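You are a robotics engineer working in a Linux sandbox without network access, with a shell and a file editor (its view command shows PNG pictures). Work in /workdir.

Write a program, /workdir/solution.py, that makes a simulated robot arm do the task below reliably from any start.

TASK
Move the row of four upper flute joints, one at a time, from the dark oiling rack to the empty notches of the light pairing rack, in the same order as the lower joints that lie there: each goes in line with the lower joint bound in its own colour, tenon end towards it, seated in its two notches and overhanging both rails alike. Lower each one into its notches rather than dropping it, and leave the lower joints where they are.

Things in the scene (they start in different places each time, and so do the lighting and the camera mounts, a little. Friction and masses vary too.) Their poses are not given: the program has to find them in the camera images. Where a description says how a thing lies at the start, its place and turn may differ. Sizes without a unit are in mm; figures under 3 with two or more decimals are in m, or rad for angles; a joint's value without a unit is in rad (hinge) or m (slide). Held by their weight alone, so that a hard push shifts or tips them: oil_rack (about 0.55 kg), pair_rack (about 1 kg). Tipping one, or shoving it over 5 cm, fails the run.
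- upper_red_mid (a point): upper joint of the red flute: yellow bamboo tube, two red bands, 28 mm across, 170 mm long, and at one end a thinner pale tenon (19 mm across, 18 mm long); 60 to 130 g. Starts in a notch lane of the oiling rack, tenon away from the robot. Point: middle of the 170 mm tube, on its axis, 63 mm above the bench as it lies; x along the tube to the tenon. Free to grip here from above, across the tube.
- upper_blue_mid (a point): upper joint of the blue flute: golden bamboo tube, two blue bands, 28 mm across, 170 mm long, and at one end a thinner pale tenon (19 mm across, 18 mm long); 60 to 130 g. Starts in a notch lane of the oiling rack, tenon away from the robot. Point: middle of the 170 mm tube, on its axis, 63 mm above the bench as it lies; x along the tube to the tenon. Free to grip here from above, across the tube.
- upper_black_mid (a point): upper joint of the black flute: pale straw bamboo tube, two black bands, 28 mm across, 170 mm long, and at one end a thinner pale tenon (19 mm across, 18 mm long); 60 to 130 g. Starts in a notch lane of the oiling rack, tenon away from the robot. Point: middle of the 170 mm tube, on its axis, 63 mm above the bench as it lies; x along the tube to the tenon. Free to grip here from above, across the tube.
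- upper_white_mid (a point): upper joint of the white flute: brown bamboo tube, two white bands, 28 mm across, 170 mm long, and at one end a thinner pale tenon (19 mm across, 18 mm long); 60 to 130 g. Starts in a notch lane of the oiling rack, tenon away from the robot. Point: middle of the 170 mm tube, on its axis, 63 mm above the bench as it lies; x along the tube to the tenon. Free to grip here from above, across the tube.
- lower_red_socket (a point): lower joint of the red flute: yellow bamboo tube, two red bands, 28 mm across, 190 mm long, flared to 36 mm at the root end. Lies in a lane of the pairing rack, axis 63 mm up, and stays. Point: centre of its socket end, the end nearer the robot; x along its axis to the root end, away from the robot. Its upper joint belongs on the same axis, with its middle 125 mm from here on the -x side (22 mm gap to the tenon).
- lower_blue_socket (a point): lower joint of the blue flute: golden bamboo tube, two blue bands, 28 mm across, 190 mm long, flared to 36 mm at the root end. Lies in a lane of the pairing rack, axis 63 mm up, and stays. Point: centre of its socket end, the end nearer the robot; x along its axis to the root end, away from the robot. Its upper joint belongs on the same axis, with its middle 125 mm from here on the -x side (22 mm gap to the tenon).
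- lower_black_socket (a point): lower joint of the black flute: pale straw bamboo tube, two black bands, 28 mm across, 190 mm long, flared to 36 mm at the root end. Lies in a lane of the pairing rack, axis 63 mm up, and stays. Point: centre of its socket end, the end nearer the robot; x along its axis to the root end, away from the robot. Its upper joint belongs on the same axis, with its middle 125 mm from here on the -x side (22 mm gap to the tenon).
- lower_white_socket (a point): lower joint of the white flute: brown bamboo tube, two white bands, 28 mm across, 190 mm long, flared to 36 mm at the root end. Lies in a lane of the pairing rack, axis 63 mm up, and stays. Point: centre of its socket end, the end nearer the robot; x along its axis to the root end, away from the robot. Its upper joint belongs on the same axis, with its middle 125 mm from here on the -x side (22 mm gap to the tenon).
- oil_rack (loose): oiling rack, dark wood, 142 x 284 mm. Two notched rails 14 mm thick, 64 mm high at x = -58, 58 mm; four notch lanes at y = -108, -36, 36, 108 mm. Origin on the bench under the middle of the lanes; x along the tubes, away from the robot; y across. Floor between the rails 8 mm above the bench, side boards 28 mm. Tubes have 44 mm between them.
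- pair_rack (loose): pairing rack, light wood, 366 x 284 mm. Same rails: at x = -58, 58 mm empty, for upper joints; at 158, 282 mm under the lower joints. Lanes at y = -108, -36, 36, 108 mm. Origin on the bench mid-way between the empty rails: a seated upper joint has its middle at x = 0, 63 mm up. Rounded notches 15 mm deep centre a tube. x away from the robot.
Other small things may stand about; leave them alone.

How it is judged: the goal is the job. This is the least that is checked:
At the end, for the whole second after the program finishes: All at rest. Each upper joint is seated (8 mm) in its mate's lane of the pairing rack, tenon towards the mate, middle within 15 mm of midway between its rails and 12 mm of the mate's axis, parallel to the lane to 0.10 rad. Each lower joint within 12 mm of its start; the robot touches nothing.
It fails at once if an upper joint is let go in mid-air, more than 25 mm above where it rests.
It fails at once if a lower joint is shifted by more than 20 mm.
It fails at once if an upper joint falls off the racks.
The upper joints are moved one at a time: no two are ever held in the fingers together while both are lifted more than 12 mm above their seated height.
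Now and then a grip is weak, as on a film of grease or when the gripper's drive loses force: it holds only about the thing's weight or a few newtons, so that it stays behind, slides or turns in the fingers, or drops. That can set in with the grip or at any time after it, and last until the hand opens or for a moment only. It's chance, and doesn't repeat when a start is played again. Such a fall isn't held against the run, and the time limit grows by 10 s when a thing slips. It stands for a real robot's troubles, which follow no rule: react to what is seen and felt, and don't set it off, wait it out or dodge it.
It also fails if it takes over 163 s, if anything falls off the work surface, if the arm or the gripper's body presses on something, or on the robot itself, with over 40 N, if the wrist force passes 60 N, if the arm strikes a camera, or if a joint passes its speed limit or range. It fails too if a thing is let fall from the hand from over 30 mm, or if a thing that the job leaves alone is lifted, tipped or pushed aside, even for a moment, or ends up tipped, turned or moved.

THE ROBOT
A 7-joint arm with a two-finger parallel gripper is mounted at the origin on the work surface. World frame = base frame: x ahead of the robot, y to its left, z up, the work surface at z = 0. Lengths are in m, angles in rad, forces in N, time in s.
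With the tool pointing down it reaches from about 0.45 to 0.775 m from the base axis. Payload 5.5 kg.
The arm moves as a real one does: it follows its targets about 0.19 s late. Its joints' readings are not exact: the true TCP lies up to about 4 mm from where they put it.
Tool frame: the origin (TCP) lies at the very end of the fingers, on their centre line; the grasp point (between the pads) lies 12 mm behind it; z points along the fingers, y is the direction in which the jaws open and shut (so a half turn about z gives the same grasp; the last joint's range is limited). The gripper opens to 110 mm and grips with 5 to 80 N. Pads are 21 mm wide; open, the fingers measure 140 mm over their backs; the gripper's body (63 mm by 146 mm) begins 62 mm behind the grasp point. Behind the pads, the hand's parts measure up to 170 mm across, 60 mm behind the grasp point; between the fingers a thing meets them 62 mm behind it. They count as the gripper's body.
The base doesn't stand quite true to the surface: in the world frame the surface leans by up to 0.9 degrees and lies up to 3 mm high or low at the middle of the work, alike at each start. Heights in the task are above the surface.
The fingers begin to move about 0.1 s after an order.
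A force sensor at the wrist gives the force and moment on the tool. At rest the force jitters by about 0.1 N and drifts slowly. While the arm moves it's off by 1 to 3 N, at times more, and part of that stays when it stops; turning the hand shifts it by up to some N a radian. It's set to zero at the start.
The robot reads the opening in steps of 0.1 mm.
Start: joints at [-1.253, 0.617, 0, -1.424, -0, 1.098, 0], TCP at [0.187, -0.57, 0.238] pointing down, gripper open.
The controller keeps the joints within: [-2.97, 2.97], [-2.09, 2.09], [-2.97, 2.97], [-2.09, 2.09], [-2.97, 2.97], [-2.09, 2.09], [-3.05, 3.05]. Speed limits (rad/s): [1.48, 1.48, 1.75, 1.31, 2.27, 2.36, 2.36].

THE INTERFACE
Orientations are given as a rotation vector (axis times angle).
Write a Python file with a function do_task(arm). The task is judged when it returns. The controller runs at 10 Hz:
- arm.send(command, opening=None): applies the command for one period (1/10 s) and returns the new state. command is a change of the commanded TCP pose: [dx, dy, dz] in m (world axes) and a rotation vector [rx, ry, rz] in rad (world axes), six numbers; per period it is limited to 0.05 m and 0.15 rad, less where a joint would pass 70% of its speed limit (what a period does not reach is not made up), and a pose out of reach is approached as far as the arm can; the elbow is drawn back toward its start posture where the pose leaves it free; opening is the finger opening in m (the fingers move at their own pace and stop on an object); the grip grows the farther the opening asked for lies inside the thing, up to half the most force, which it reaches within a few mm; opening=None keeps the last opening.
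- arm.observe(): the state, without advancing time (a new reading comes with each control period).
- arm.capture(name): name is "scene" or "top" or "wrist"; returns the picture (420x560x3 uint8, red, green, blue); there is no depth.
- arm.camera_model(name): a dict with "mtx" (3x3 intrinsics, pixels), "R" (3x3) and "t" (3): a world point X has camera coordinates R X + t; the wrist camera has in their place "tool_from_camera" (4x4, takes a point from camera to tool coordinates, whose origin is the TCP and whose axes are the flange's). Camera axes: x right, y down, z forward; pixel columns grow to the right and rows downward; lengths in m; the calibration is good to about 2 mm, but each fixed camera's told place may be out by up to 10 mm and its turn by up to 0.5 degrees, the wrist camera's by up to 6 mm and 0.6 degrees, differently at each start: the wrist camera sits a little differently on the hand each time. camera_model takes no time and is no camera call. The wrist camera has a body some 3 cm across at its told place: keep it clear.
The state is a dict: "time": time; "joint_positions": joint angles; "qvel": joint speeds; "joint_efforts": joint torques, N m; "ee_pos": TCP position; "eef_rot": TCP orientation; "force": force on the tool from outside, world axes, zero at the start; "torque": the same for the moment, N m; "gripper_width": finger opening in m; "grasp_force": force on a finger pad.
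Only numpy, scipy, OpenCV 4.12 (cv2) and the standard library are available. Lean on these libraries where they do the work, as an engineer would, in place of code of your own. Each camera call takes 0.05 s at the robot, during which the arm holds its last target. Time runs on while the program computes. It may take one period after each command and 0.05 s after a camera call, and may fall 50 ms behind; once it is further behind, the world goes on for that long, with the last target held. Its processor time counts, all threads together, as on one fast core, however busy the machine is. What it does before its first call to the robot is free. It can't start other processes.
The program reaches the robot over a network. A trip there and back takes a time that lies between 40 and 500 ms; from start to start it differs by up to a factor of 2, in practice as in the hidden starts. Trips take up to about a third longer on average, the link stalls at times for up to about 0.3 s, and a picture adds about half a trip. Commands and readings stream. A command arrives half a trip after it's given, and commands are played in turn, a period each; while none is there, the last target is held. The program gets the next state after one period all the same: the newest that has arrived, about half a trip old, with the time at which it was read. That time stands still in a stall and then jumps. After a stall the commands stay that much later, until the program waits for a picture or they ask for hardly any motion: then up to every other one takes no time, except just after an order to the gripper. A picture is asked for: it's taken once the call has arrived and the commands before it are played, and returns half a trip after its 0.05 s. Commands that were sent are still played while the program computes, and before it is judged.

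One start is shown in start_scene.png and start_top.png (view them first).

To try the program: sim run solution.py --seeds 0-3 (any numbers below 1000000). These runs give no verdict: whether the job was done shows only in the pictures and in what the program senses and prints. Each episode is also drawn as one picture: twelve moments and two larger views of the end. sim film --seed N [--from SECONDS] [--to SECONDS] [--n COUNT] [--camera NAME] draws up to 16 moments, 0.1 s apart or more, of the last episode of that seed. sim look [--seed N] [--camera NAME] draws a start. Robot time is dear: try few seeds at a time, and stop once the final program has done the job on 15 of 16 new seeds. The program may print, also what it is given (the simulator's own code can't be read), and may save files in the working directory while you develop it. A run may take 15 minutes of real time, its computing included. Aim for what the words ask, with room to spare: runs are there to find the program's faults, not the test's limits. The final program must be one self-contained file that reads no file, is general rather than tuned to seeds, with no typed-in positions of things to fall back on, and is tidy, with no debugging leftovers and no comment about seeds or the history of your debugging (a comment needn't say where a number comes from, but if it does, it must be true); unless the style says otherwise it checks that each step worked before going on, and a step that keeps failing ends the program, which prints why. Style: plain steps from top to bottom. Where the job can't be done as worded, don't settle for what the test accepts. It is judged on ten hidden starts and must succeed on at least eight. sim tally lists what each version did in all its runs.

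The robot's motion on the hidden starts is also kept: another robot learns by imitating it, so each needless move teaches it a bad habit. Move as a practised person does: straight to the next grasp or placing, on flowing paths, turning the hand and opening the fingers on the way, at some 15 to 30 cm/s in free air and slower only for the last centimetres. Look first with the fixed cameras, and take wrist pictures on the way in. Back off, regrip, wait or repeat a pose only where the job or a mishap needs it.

View /workdir/start_scene.png

View /workdir/start_top.png

```bash
cd /workdir; ls -la; sim --help; sim run --help; sim look --help; sim film --help; nproc; python -V
```

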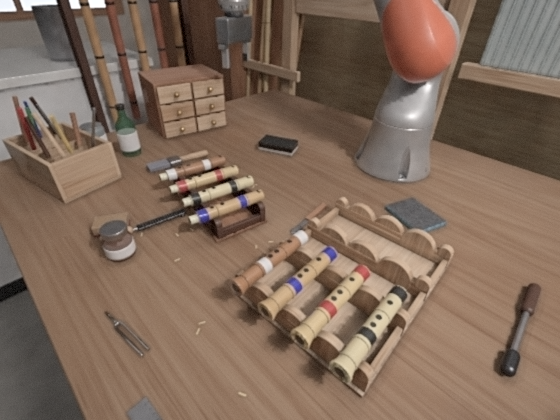

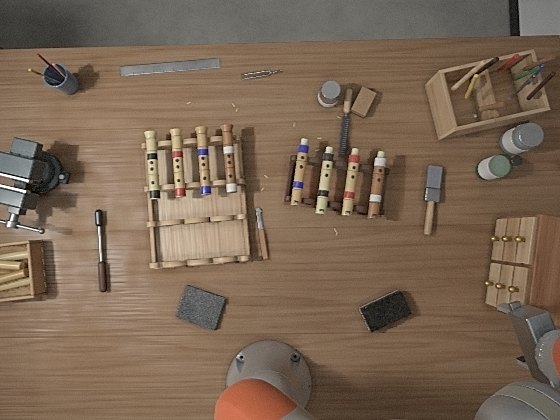

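```text
total 704
drwxr-xr-x  3 agent agent   4096 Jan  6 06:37 .
drwxr-xr-x 23 root  root    4096 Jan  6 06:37 ..
drwxr-xr-x  2 agent agent   4096 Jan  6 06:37 pics
-rw-r--r--  1 agent agent 344575 Jan  1  1970 start_scene.png
-rw-r--r--  1 agent agent 358704 Jan  1  1970 start_top.png
usage: sim [-h] {run,look,film,tally} ...

positional arguments:
  {run,look,film,tally}

options:
  -h, --help            show this help message and exit
usage: sim run [-h] [--seeds SEEDS] [--film] program

positional arguments:
  program

options:
  -h, --help     show this help message and exit
  --seeds SEEDS
  --film
usage: sim look [-h] [--seed SEED] [--camera CAMERA]

options:
  -h, --help       show this help message and exit
  --seed SEED
  --camera CAMERA
usage: sim film [-h] [--seed SEED] [--from START] [--to STOP] [--n N]
                [--camera CAMERA]

options:
  -h, --help       show this help message and exit
  --seed SEED
  --from START
  --to STOP
  --n N
  --camera CAMERA
4
Python 3.13.15
```

```bash
cd /workdir; mkdir -p data; cat > grab.py <<'E'
import numpy as np, pickle, cv2, time, os
def do_task(arm):
    d={'state':arm.observe()}
    for n in ('top','scene','wrist'):
        d[n]=arm.capture(n); d[n+'_m']=arm.camera_model(n)
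        print(n,arm.observe()['time'],d[n+'_m'])
    print(d['state'])
    k=len(os.listdir('data'))
    pickle.dump(d,open('data/s%03d_%d.pkl'%(k,os.getpid()),'wb'))
E
time sim run grab.py --seeds 0-1; ls data pics; sim look --seed 2 --camera top; sim tally
```

```text
seed 0: ran (2.07 s)
  peaks (forces smoothed over 0.04 s; joint_speed as a share of its limit): {'wrist_N': 0.04, 'joint_speed': 0.0}
  printed:
    top 0.1833 {'mtx': array([[422.99272081,   0.        , 272.81889558],
           [  0.        , 422.99272081, 208.60064768],
           [  0.        ,   0.        ,   1.        ]]), 'R': array([[-0.01017006, -0.9998696 , -0.01254377],
           [-0.99546995,  0.01130961, -0.09440164],
           [ 0.0945312 ,  0.01152687, -0.99545516]]), 't': array([-0.03007625,  0.5187226 ,  1.16165035])}
    scene 0.4417 {'mtx': array([[321.32947251,   0.        , 277.83000791],
           [  0.        , 321.32947251, 206.81637857],
           [  0.        ,   0.        ,   1.        ]]), 'R': array([[-0.71988412,  0.69384553,  0.01858036],
           [ 0.41320462,  0.44991299, -0.79173243],
           [-0.55769955, -0.56227812, -0.6105854 ]]), 't': array([ 0.37194482, -0.14680216,  1.07958321])}
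    wrist 0.6917 {'mtx': array([[315.27888866,   0.        , 284.30403639],
           [  0.        , 315.27888866, 211.95777674],
           [  0.        ,   0.        ,   1.        ]]), 'tool_from_camera': array([[ 6.29347496e-04,  9.61568081e-01,  2.74565892e-01,
            -7.02489232e-02],
           [-9.99999555e-01,  7.98207330e-04, -5.03279827e-04,
             5.57992762e-03],
           [-7.03098325e-04, -2.74565453e-01,  9.61568155e-01,
            -1.37699075e-01],
           [ 0.00000000e+00,  0.00000000e+00,  0.00000000e+00,
             1.00000000e+00]])}
    {'time': 0.0, 'joint_positions': array([-1.25301568e+00,  6.17291336e-01,  3.00315891e-05, -1.42439365e+00,
           -1.31747614e-07,  1.09825860e+00,  2.97592565e-05]), 'qvel': array([-1.48586599e-03, -5.79775970e-04, -1.29507189e-03,  3.42758871e-04,
            8.83073658e-04,  2.59511739e-03, -4.31820175e-05]), 'joint_efforts': array([-4.92479772e-01, -5.98503558e+01, -6.88145619e-01,  2.48817190e+01,
           -6.55841032e-01, -4.06493993e-02,  1.22969175e-02]), 'ee_pos': array([ 0.18750443, -0.56999307,  0.23751773]), 'eef_rot': array([ 1.84119399e+00,  2.54384578e+00, -1.49610270e-03]), 'force': array([0., 0., 0.]), 'torque': array([-0.00439928, -0.00284562, -0.00661722]), 'grasp_force': 0.0, 'gripper_width': 0.11045200000000001}
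seed 1: ran (2.01 s)
  peaks (forces smoothed over 0.04 s; joint_speed as a share of its limit): {'wrist_N': 0.04, 'joint_speed': 0.0}
  printed:
    top 0.1667 {'mtx': array([[422.99272081,   0.        , 272.81889558],
           [  0.        , 422.99272081, 208.60064768],
           [  0.        ,   0.        ,   1.        ]]), 'R': array([[-0.01991537, -0.99960738, -0.0197095 ],
           [-0.99433024,  0.0218621 , -0.10406451],
           [ 0.10445455,  0.01752527, -0.99437524]]), 't': array([-0.00574143,  0.50964448,  1.17662913])}
    scene 0.4083 {'mtx': array([[321.32947251,   0.        , 277.83000791],
           [  0.        , 321.32947251, 206.81637857],
           [  0.        ,   0.        ,   1.        ]]), 'R': array([[-0.69337358,  0.72041906,  0.01514803],
           [ 0.42124654,  0.42230893, -0.80262477],
           [-0.58462332, -0.55013775, -0.59629189]]), 't': array([ 0.35612644, -0.16475561,  1.05853826])}
    wrist 0.65 {'mtx': array([[315.27888866,   0.        , 284.30403639],
           [  0.        , 315.27888866, 211.95777674],
           [  0.        ,   0.        ,   1.        ]]), 'tool_from_camera': array([[ 6.29347496e-04,  9.61568081e-01,  2.74565892e-01,
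            -7.02487902e-02],
           [-9.99999555e-01,  7.98207330e-04, -5.03279827e-04,
             5.57867918e-03],
           [-7.03098325e-04, -2.74565453e-01,  9.61568155e-01,
            -1.37698915e-01],
           [ 0.00000000e+00,  0.00000000e+00,  0.00000000e+00,
             1.00000000e+00]])}
    {'time': 0.0, 'joint_positions': array([-1.25299661e+00,  6.17308814e-01,  3.43398492e-06, -1.42441263e+00,
            5.25585912e-06,  1.09830905e+00, -7.93795215e-06]), 'qvel': array([-1.26921336e-03, -2.95558600e-05,  1.53158246e-03,  1.62446521e-03,
            1.06904974e-03,  1.47052110e-03,  3.81279976e-04]), 'joint_efforts': array([-4.90684512e-01, -5.98369973e+01, -6.81723731e-01,  2.48976207e+01,
           -6.43941506e-01, -3.55188236e-02,  1.20877603e-02]), 'ee_pos': array([ 0.18749454, -0.56996972,  0.23750044]), 'eef_rot': array([ 1.84119742e+00,  2.54393794e+00, -1.42965027e-03]), 'force': array([0., 0., 0.]), 'torque': array([ 0.00652994, -0.0149402 ,  0.00442021]), 'grasp_force': 0.0, 'gripper_width': 0.11045200000000001}
2 run
data:
s000_876.pkl
s001_877.pkl

pics:
picture: /workdir/pics/look_1.png
version 1, grab.py: 2 runs, on seeds 0-1; peak wrist force 0 N, highest fall 0 mm, largest shift of a thing to be left alone 0 mm
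The program as it stands hasn't run.

real	0m5.616s
user	0m0.025s
sys	0m0.006s
```

```bash
cd /workdir; cat > grab.py <<'E'
import numpy as np, pickle, cv2, time, os
def do_task(arm):
    d={'state':arm.observe()}
    for n in ('top','scene','wrist'):
        d[n]=arm.capture(n); d[n+'_m']=arm.camera_model(n)
    k=len(os.listdir('data'))
    pickle.dump(d,open('data/s%03d_%d.pkl'%(k,os.getpid()),'wb'))
E
time sim run grab.py --seeds 2-11 >/dev/null; ls data; python - <<'E'
import pickle,glob,numpy as np,cv2
D=[pickle.load(open(f,'rb')) for f in sorted(glob.glob('data/s*.pkl'))]
for n in ('top','scene'):
    cv2.imwrite(n+'s.png',np.vstack([np.hstack([d[n] for d in D[i:i+3]]) for i in range(0,12,3)])[...,::-1])
E
```

View /workdir/tops.png

View /workdir/scenes.png

```text
s000_876.pkl
s001_877.pkl
s002_1217.pkl
s003_1224.pkl
s004_1216.pkl
s005_1218.pkl
s006_1749.pkl
s007_1755.pkl
s008_1752.pkl
s009_1758.pkl
s010_2281.pkl
s011_2284.pkl

real	0m17.408s
user	0m0.011s
sys	0m0.018s
```

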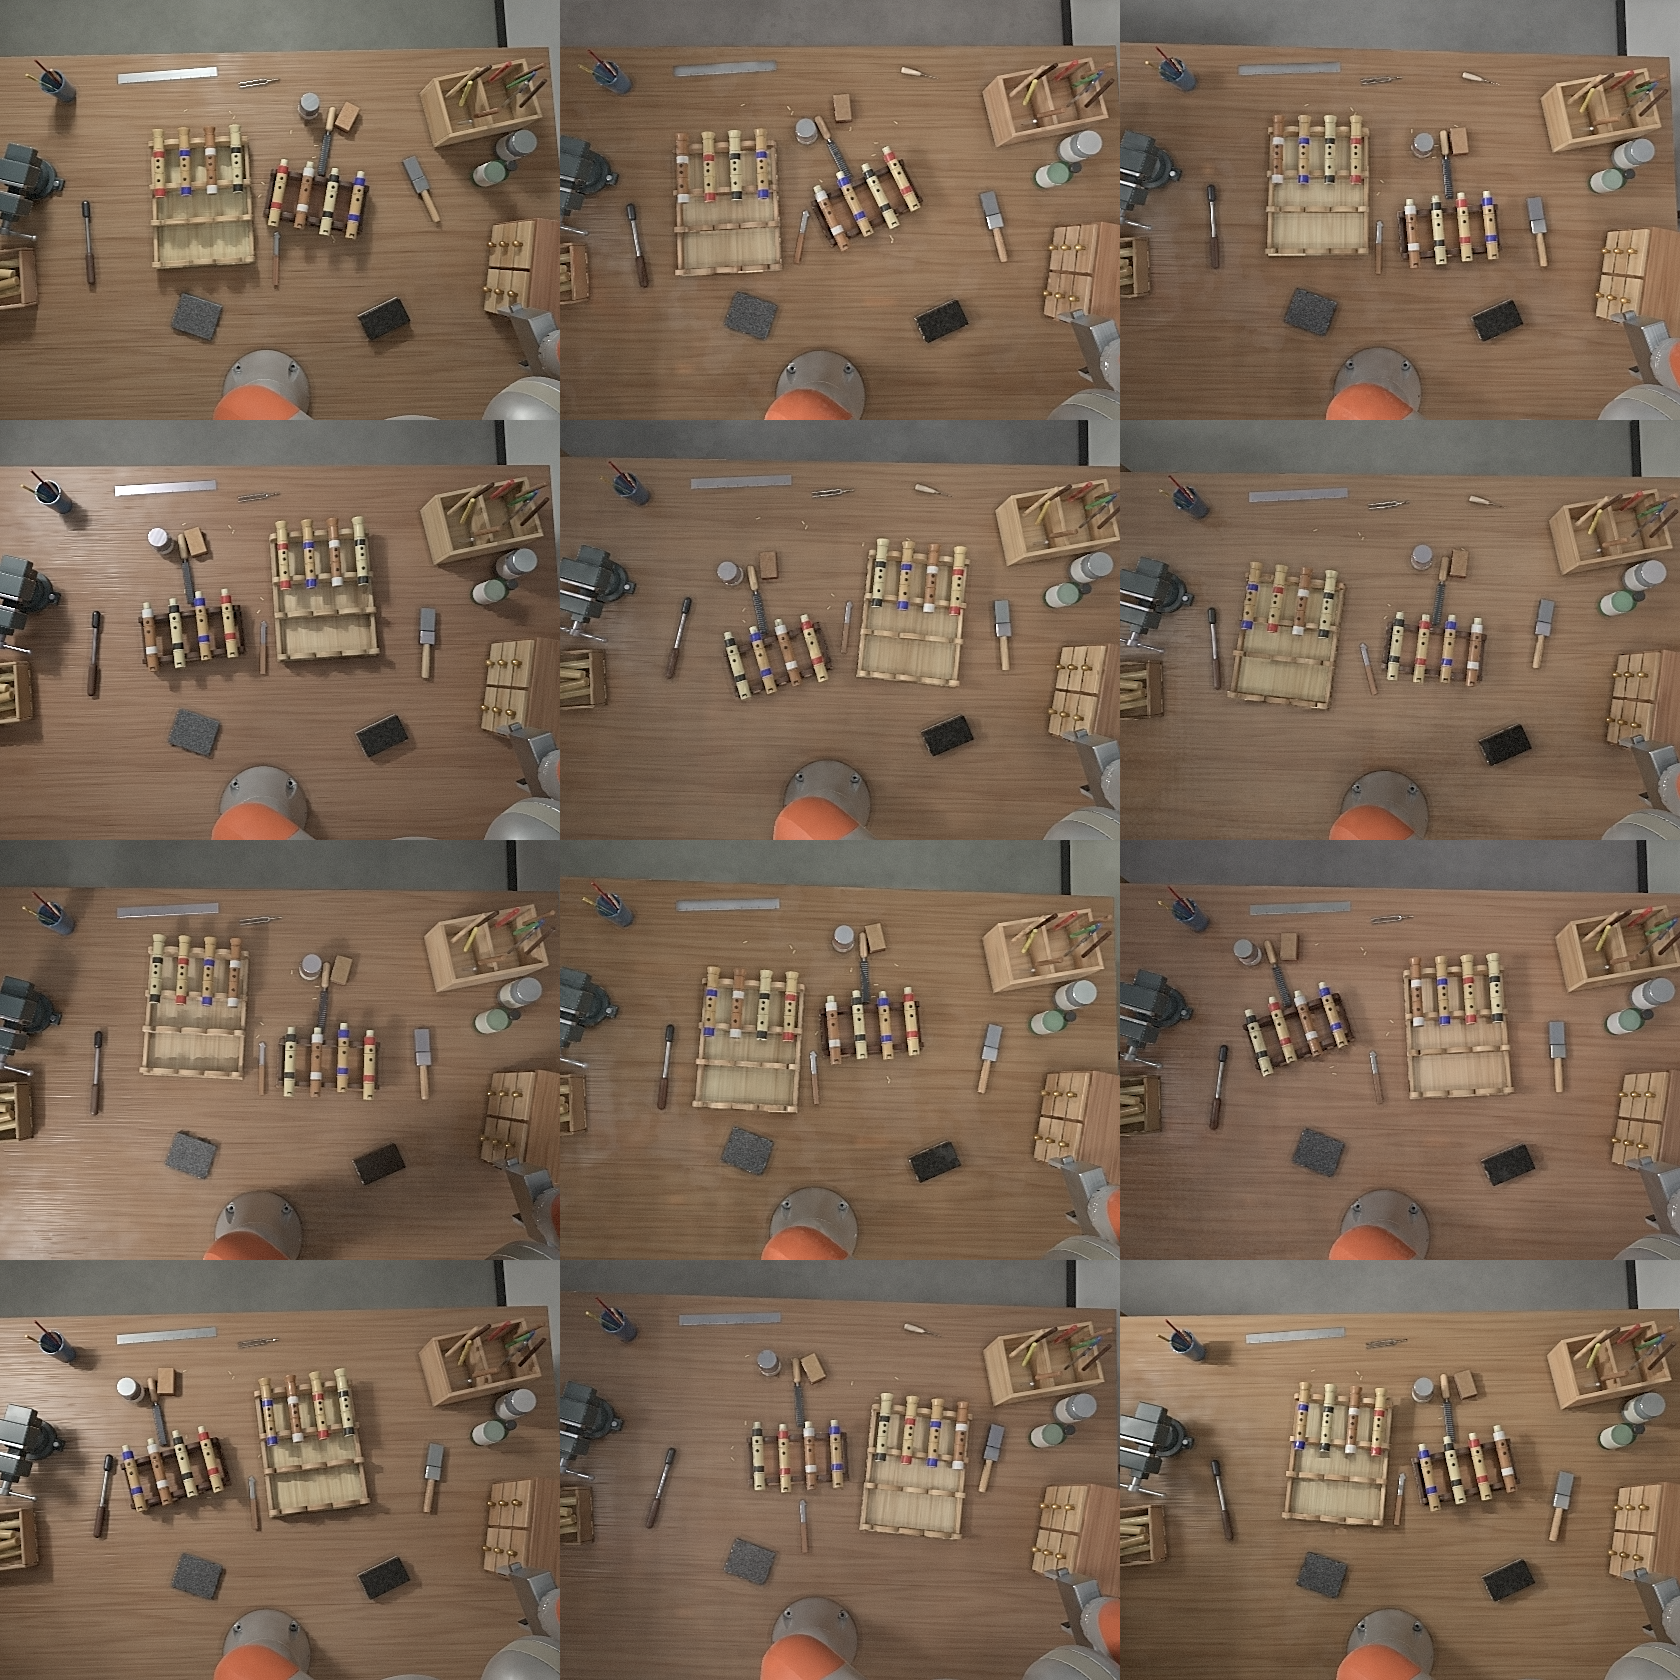

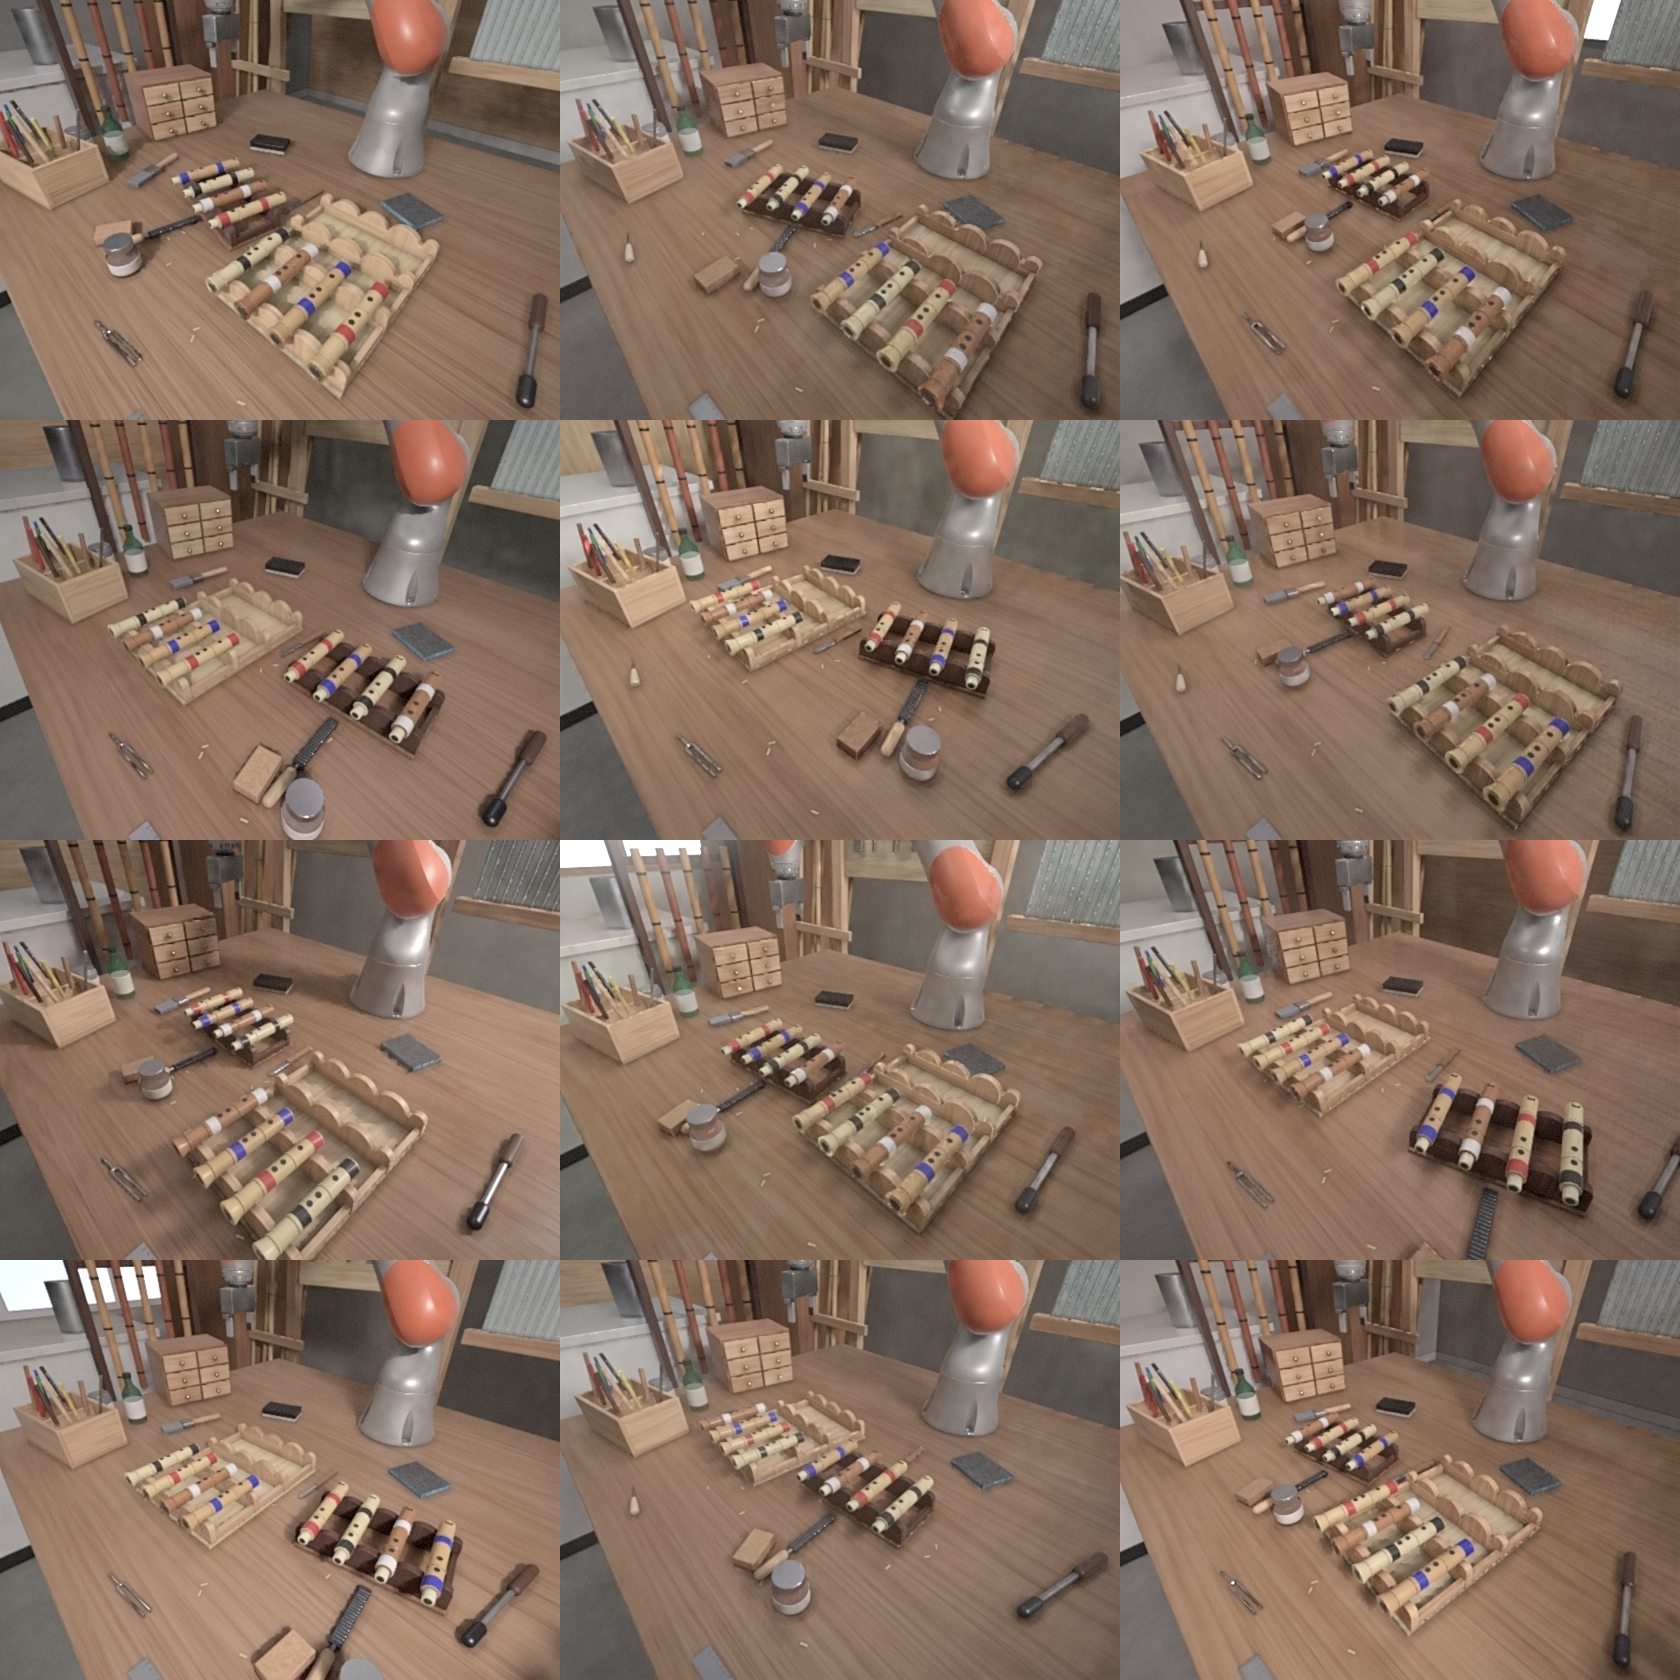

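```bash
cd /workdir; cat > u.py <<'E'
import pickle,glob,numpy as np,cv2
D=[pickle.load(open(f,'rb')) for f in sorted(glob.glob('data/s*.pkl'))]
def rect(img,m,z,x0,x1,y0,y1,res):
    xs=np.arange(x1,x0,-res); ys=np.arange(y1,y0,-res)
    X,Y=np.meshgrid(xs,ys,indexing='ij')
    P=np.stack([X,Y,np.full_like(X,z)],-1)@m['R'].T+m['t']
    p=P@m['mtx'].T; p=(p[...,:2]/p[...,2:]).astype(np.float32)
    return cv2.remap(img,p[...,0],p[...,1],cv2.INTER_CUBIC)
E
python - <<'E'
from u import *
cv2.imwrite('a.png',np.vstack([np.hstack([rect(d['top'],d['top_m'],.07,.33,.9,-.42,.42,.001) for d in D[i:i+2]]) for i in (0,2,4)])[...,::-1])
cv2.imwrite('b.png',cv2.resize(D[0]['wrist'],None,fx=2,fy=2)[...,::-1])
for d in D: print([ (-d[n]['R'].T@d[n]['t']).round(3) for n in ('top_m','scene_m')], d['wrist_m']['tool_from_camera'][:3,3].round(4))
E
```

View /workdir/a.png

View /workdir/b.png

```text
[array([ 0.384, -0.038,  1.223]), array([0.935, 0.395, 0.494])] [-0.0702  0.0056 -0.1377]
[array([ 0.406, -0.049,  1.205]), array([0.93 , 0.415, 0.536])] [-0.0702  0.0056 -0.1377]
[array([ 0.399, -0.023,  1.233]), array([0.949, 0.425, 0.518])] [-0.0702  0.0056 -0.1377]
[array([ 0.396, -0.027,  1.214]), array([0.939, 0.406, 0.52 ])] [-0.0702  0.0056 -0.1377]
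[array([ 0.411, -0.039,  1.233]), array([0.949, 0.41 , 0.519])] [-0.0702  0.0056 -0.1377]
[array([ 0.386, -0.051,  1.224]), array([0.946, 0.434, 0.523])] [-0.0702  0.0056 -0.1377]
[array([ 0.421, -0.052,  1.219]), array([0.933, 0.413, 0.528])] [-0.0702  0.0056 -0.1377]
[array([ 0.418, -0.032,  1.222]), array([0.966, 0.417, 0.494])] [-0.0702  0.0056 -0.1377]
[array([ 0.38 , -0.049,  1.208]), array([0.924, 0.402, 0.494])] [-0.0702  0.0056 -0.1377]
[array([ 0.399, -0.037,  1.23 ]), array([0.936, 0.425, 0.507])] [-0.0703  0.0056 -0.1377]
[array([ 0.423, -0.051,  1.234]), array([0.934, 0.424, 0.519])] [-0.0702  0.0056 -0.1377]
[array([ 0.391, -0.047,  1.235]), array([0.925, 0.433, 0.518])] [-0.0702  0.0056 -0.1377]
```

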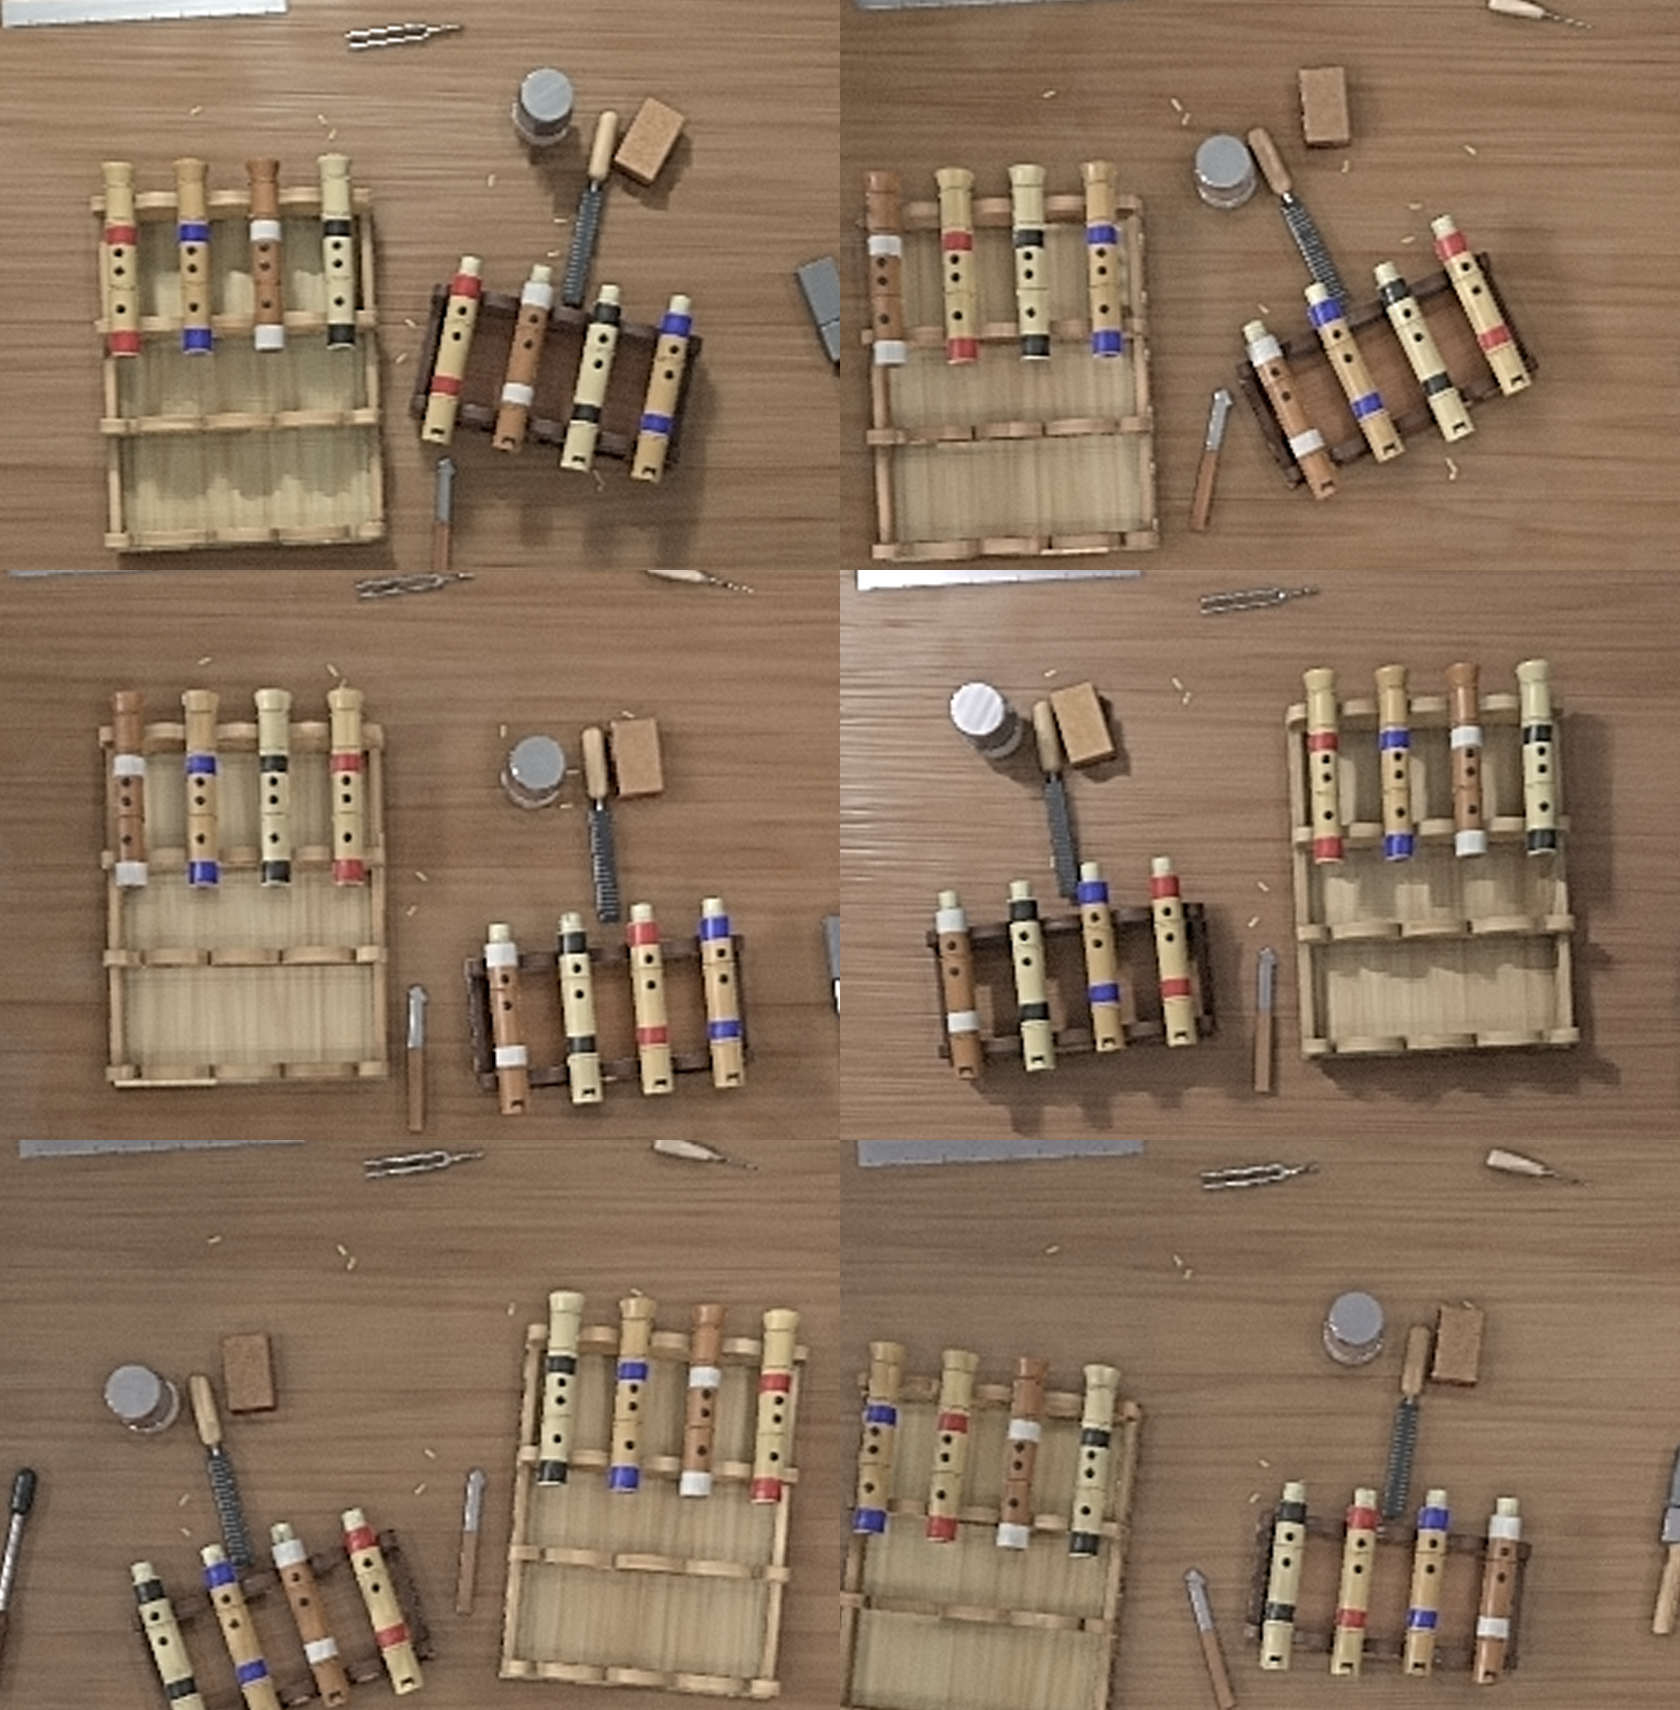

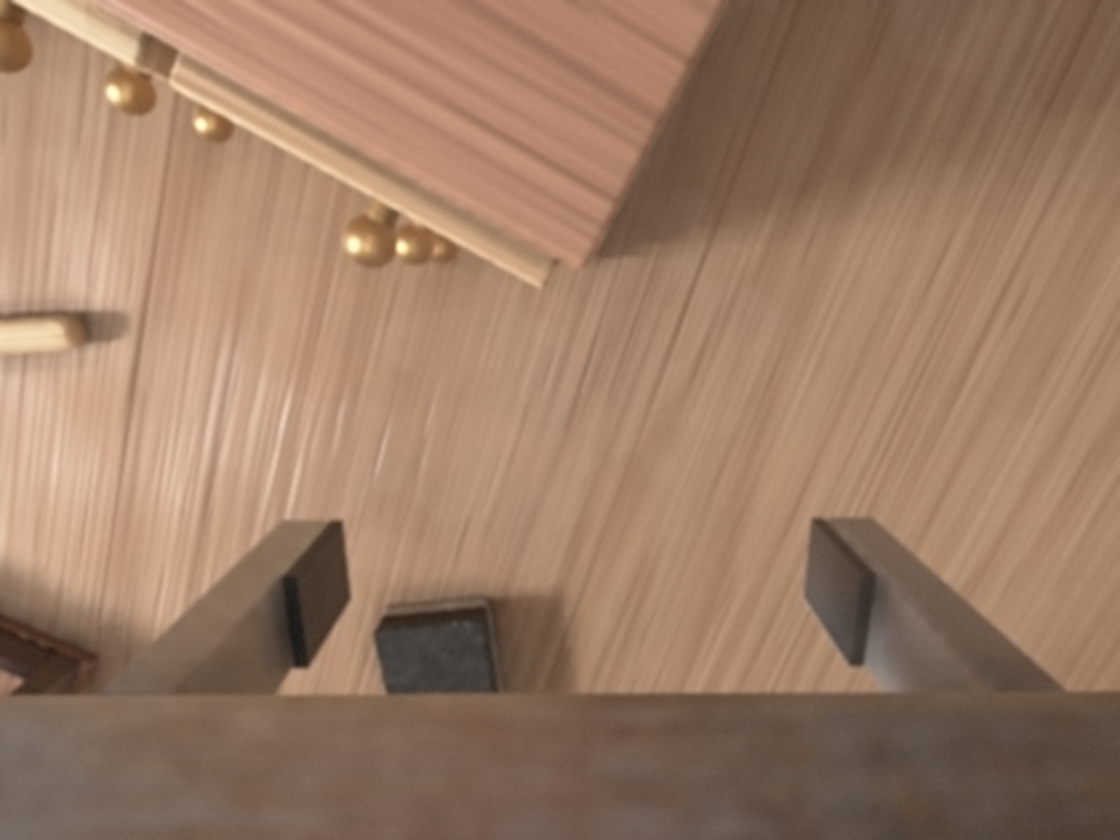

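```bash
cd /workdir; python - <<'E'
from u import *
cv2.imwrite('b.png',cv2.resize(np.vstack([np.hstack([d['wrist'][230:360,100:480] for d in D[i:i+2]]) for i in range(0,12,2)]),None,fx=2,fy=2,interpolation=cv2.INTER_CUBIC)[...,::-1])
a=cv2.imread('a.png')[...,::-1]
pts={'red':[(122,345),(121,290),(466,287),(452,355)],'blue':[(197,341),(195,295),(676,325),(662,398)],'white':[(268,338),(266,285),(537,295),(523,368)],'black':[(341,336),(340,280),(606,315),(592,385)],'tenon':[(469,265),(609,293)],'bench':[(500,520)]}
for k,v in pts.items(): print(k,[a[y-3:y+4,x-5:x+6].mean((0,1)).round() for x,y in v])
for d in D: print([np.median(d[n].reshape(-1,3),0) for n in ('top','wrist')])
E
```

View /workdir/b.png

```text
red [array([176.,  86.,  80.]), array([186., 166., 123.]), array([177.,  85.,  80.]), array([198., 178., 133.])]
blue [array([ 78.,  77., 158.]), array([189., 162., 119.]), array([ 80.,  81., 166.]), array([189., 160., 117.])]
white [array([205., 204., 199.]), array([159., 121.,  88.]), array([205., 206., 200.]), array([163., 125.,  92.])]
black [array([64., 63., 58.]), array([188., 178., 140.]), array([76., 75., 72.]), array([201., 190., 151.])]
tenon [array([224., 215., 186.]), array([218., 212., 184.])]
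bench [array([138., 113.,  89.])]
[array([126., 107.,  85.]), array([169., 131., 105.])]
[array([124., 103.,  82.]), array([152., 120.,  95.])]
[array([125., 103.,  82.]), array([166., 129., 103.])]
[array([124., 104.,  86.]), array([150., 115.,  93.])]
[array([121.,  99.,  82.]), array([147., 115.,  93.])]
[array([121., 102.,  85.]), array([155., 121., 100.])]
[array([121.,  98.,  82.]), array([165., 127., 103.])]
[array([123., 101.,  79.]), array([143., 113.,  89.])]
[array([122.,  99.,  83.]), array([142., 111.,  90.])]
[array([124., 103.,  84.]), array([156., 122.,  97.])]
[array([120.,  98.,  81.]), array([166., 130., 104.])]
[array([127., 106.,  82.]), array([151., 118.,  91.])]
```

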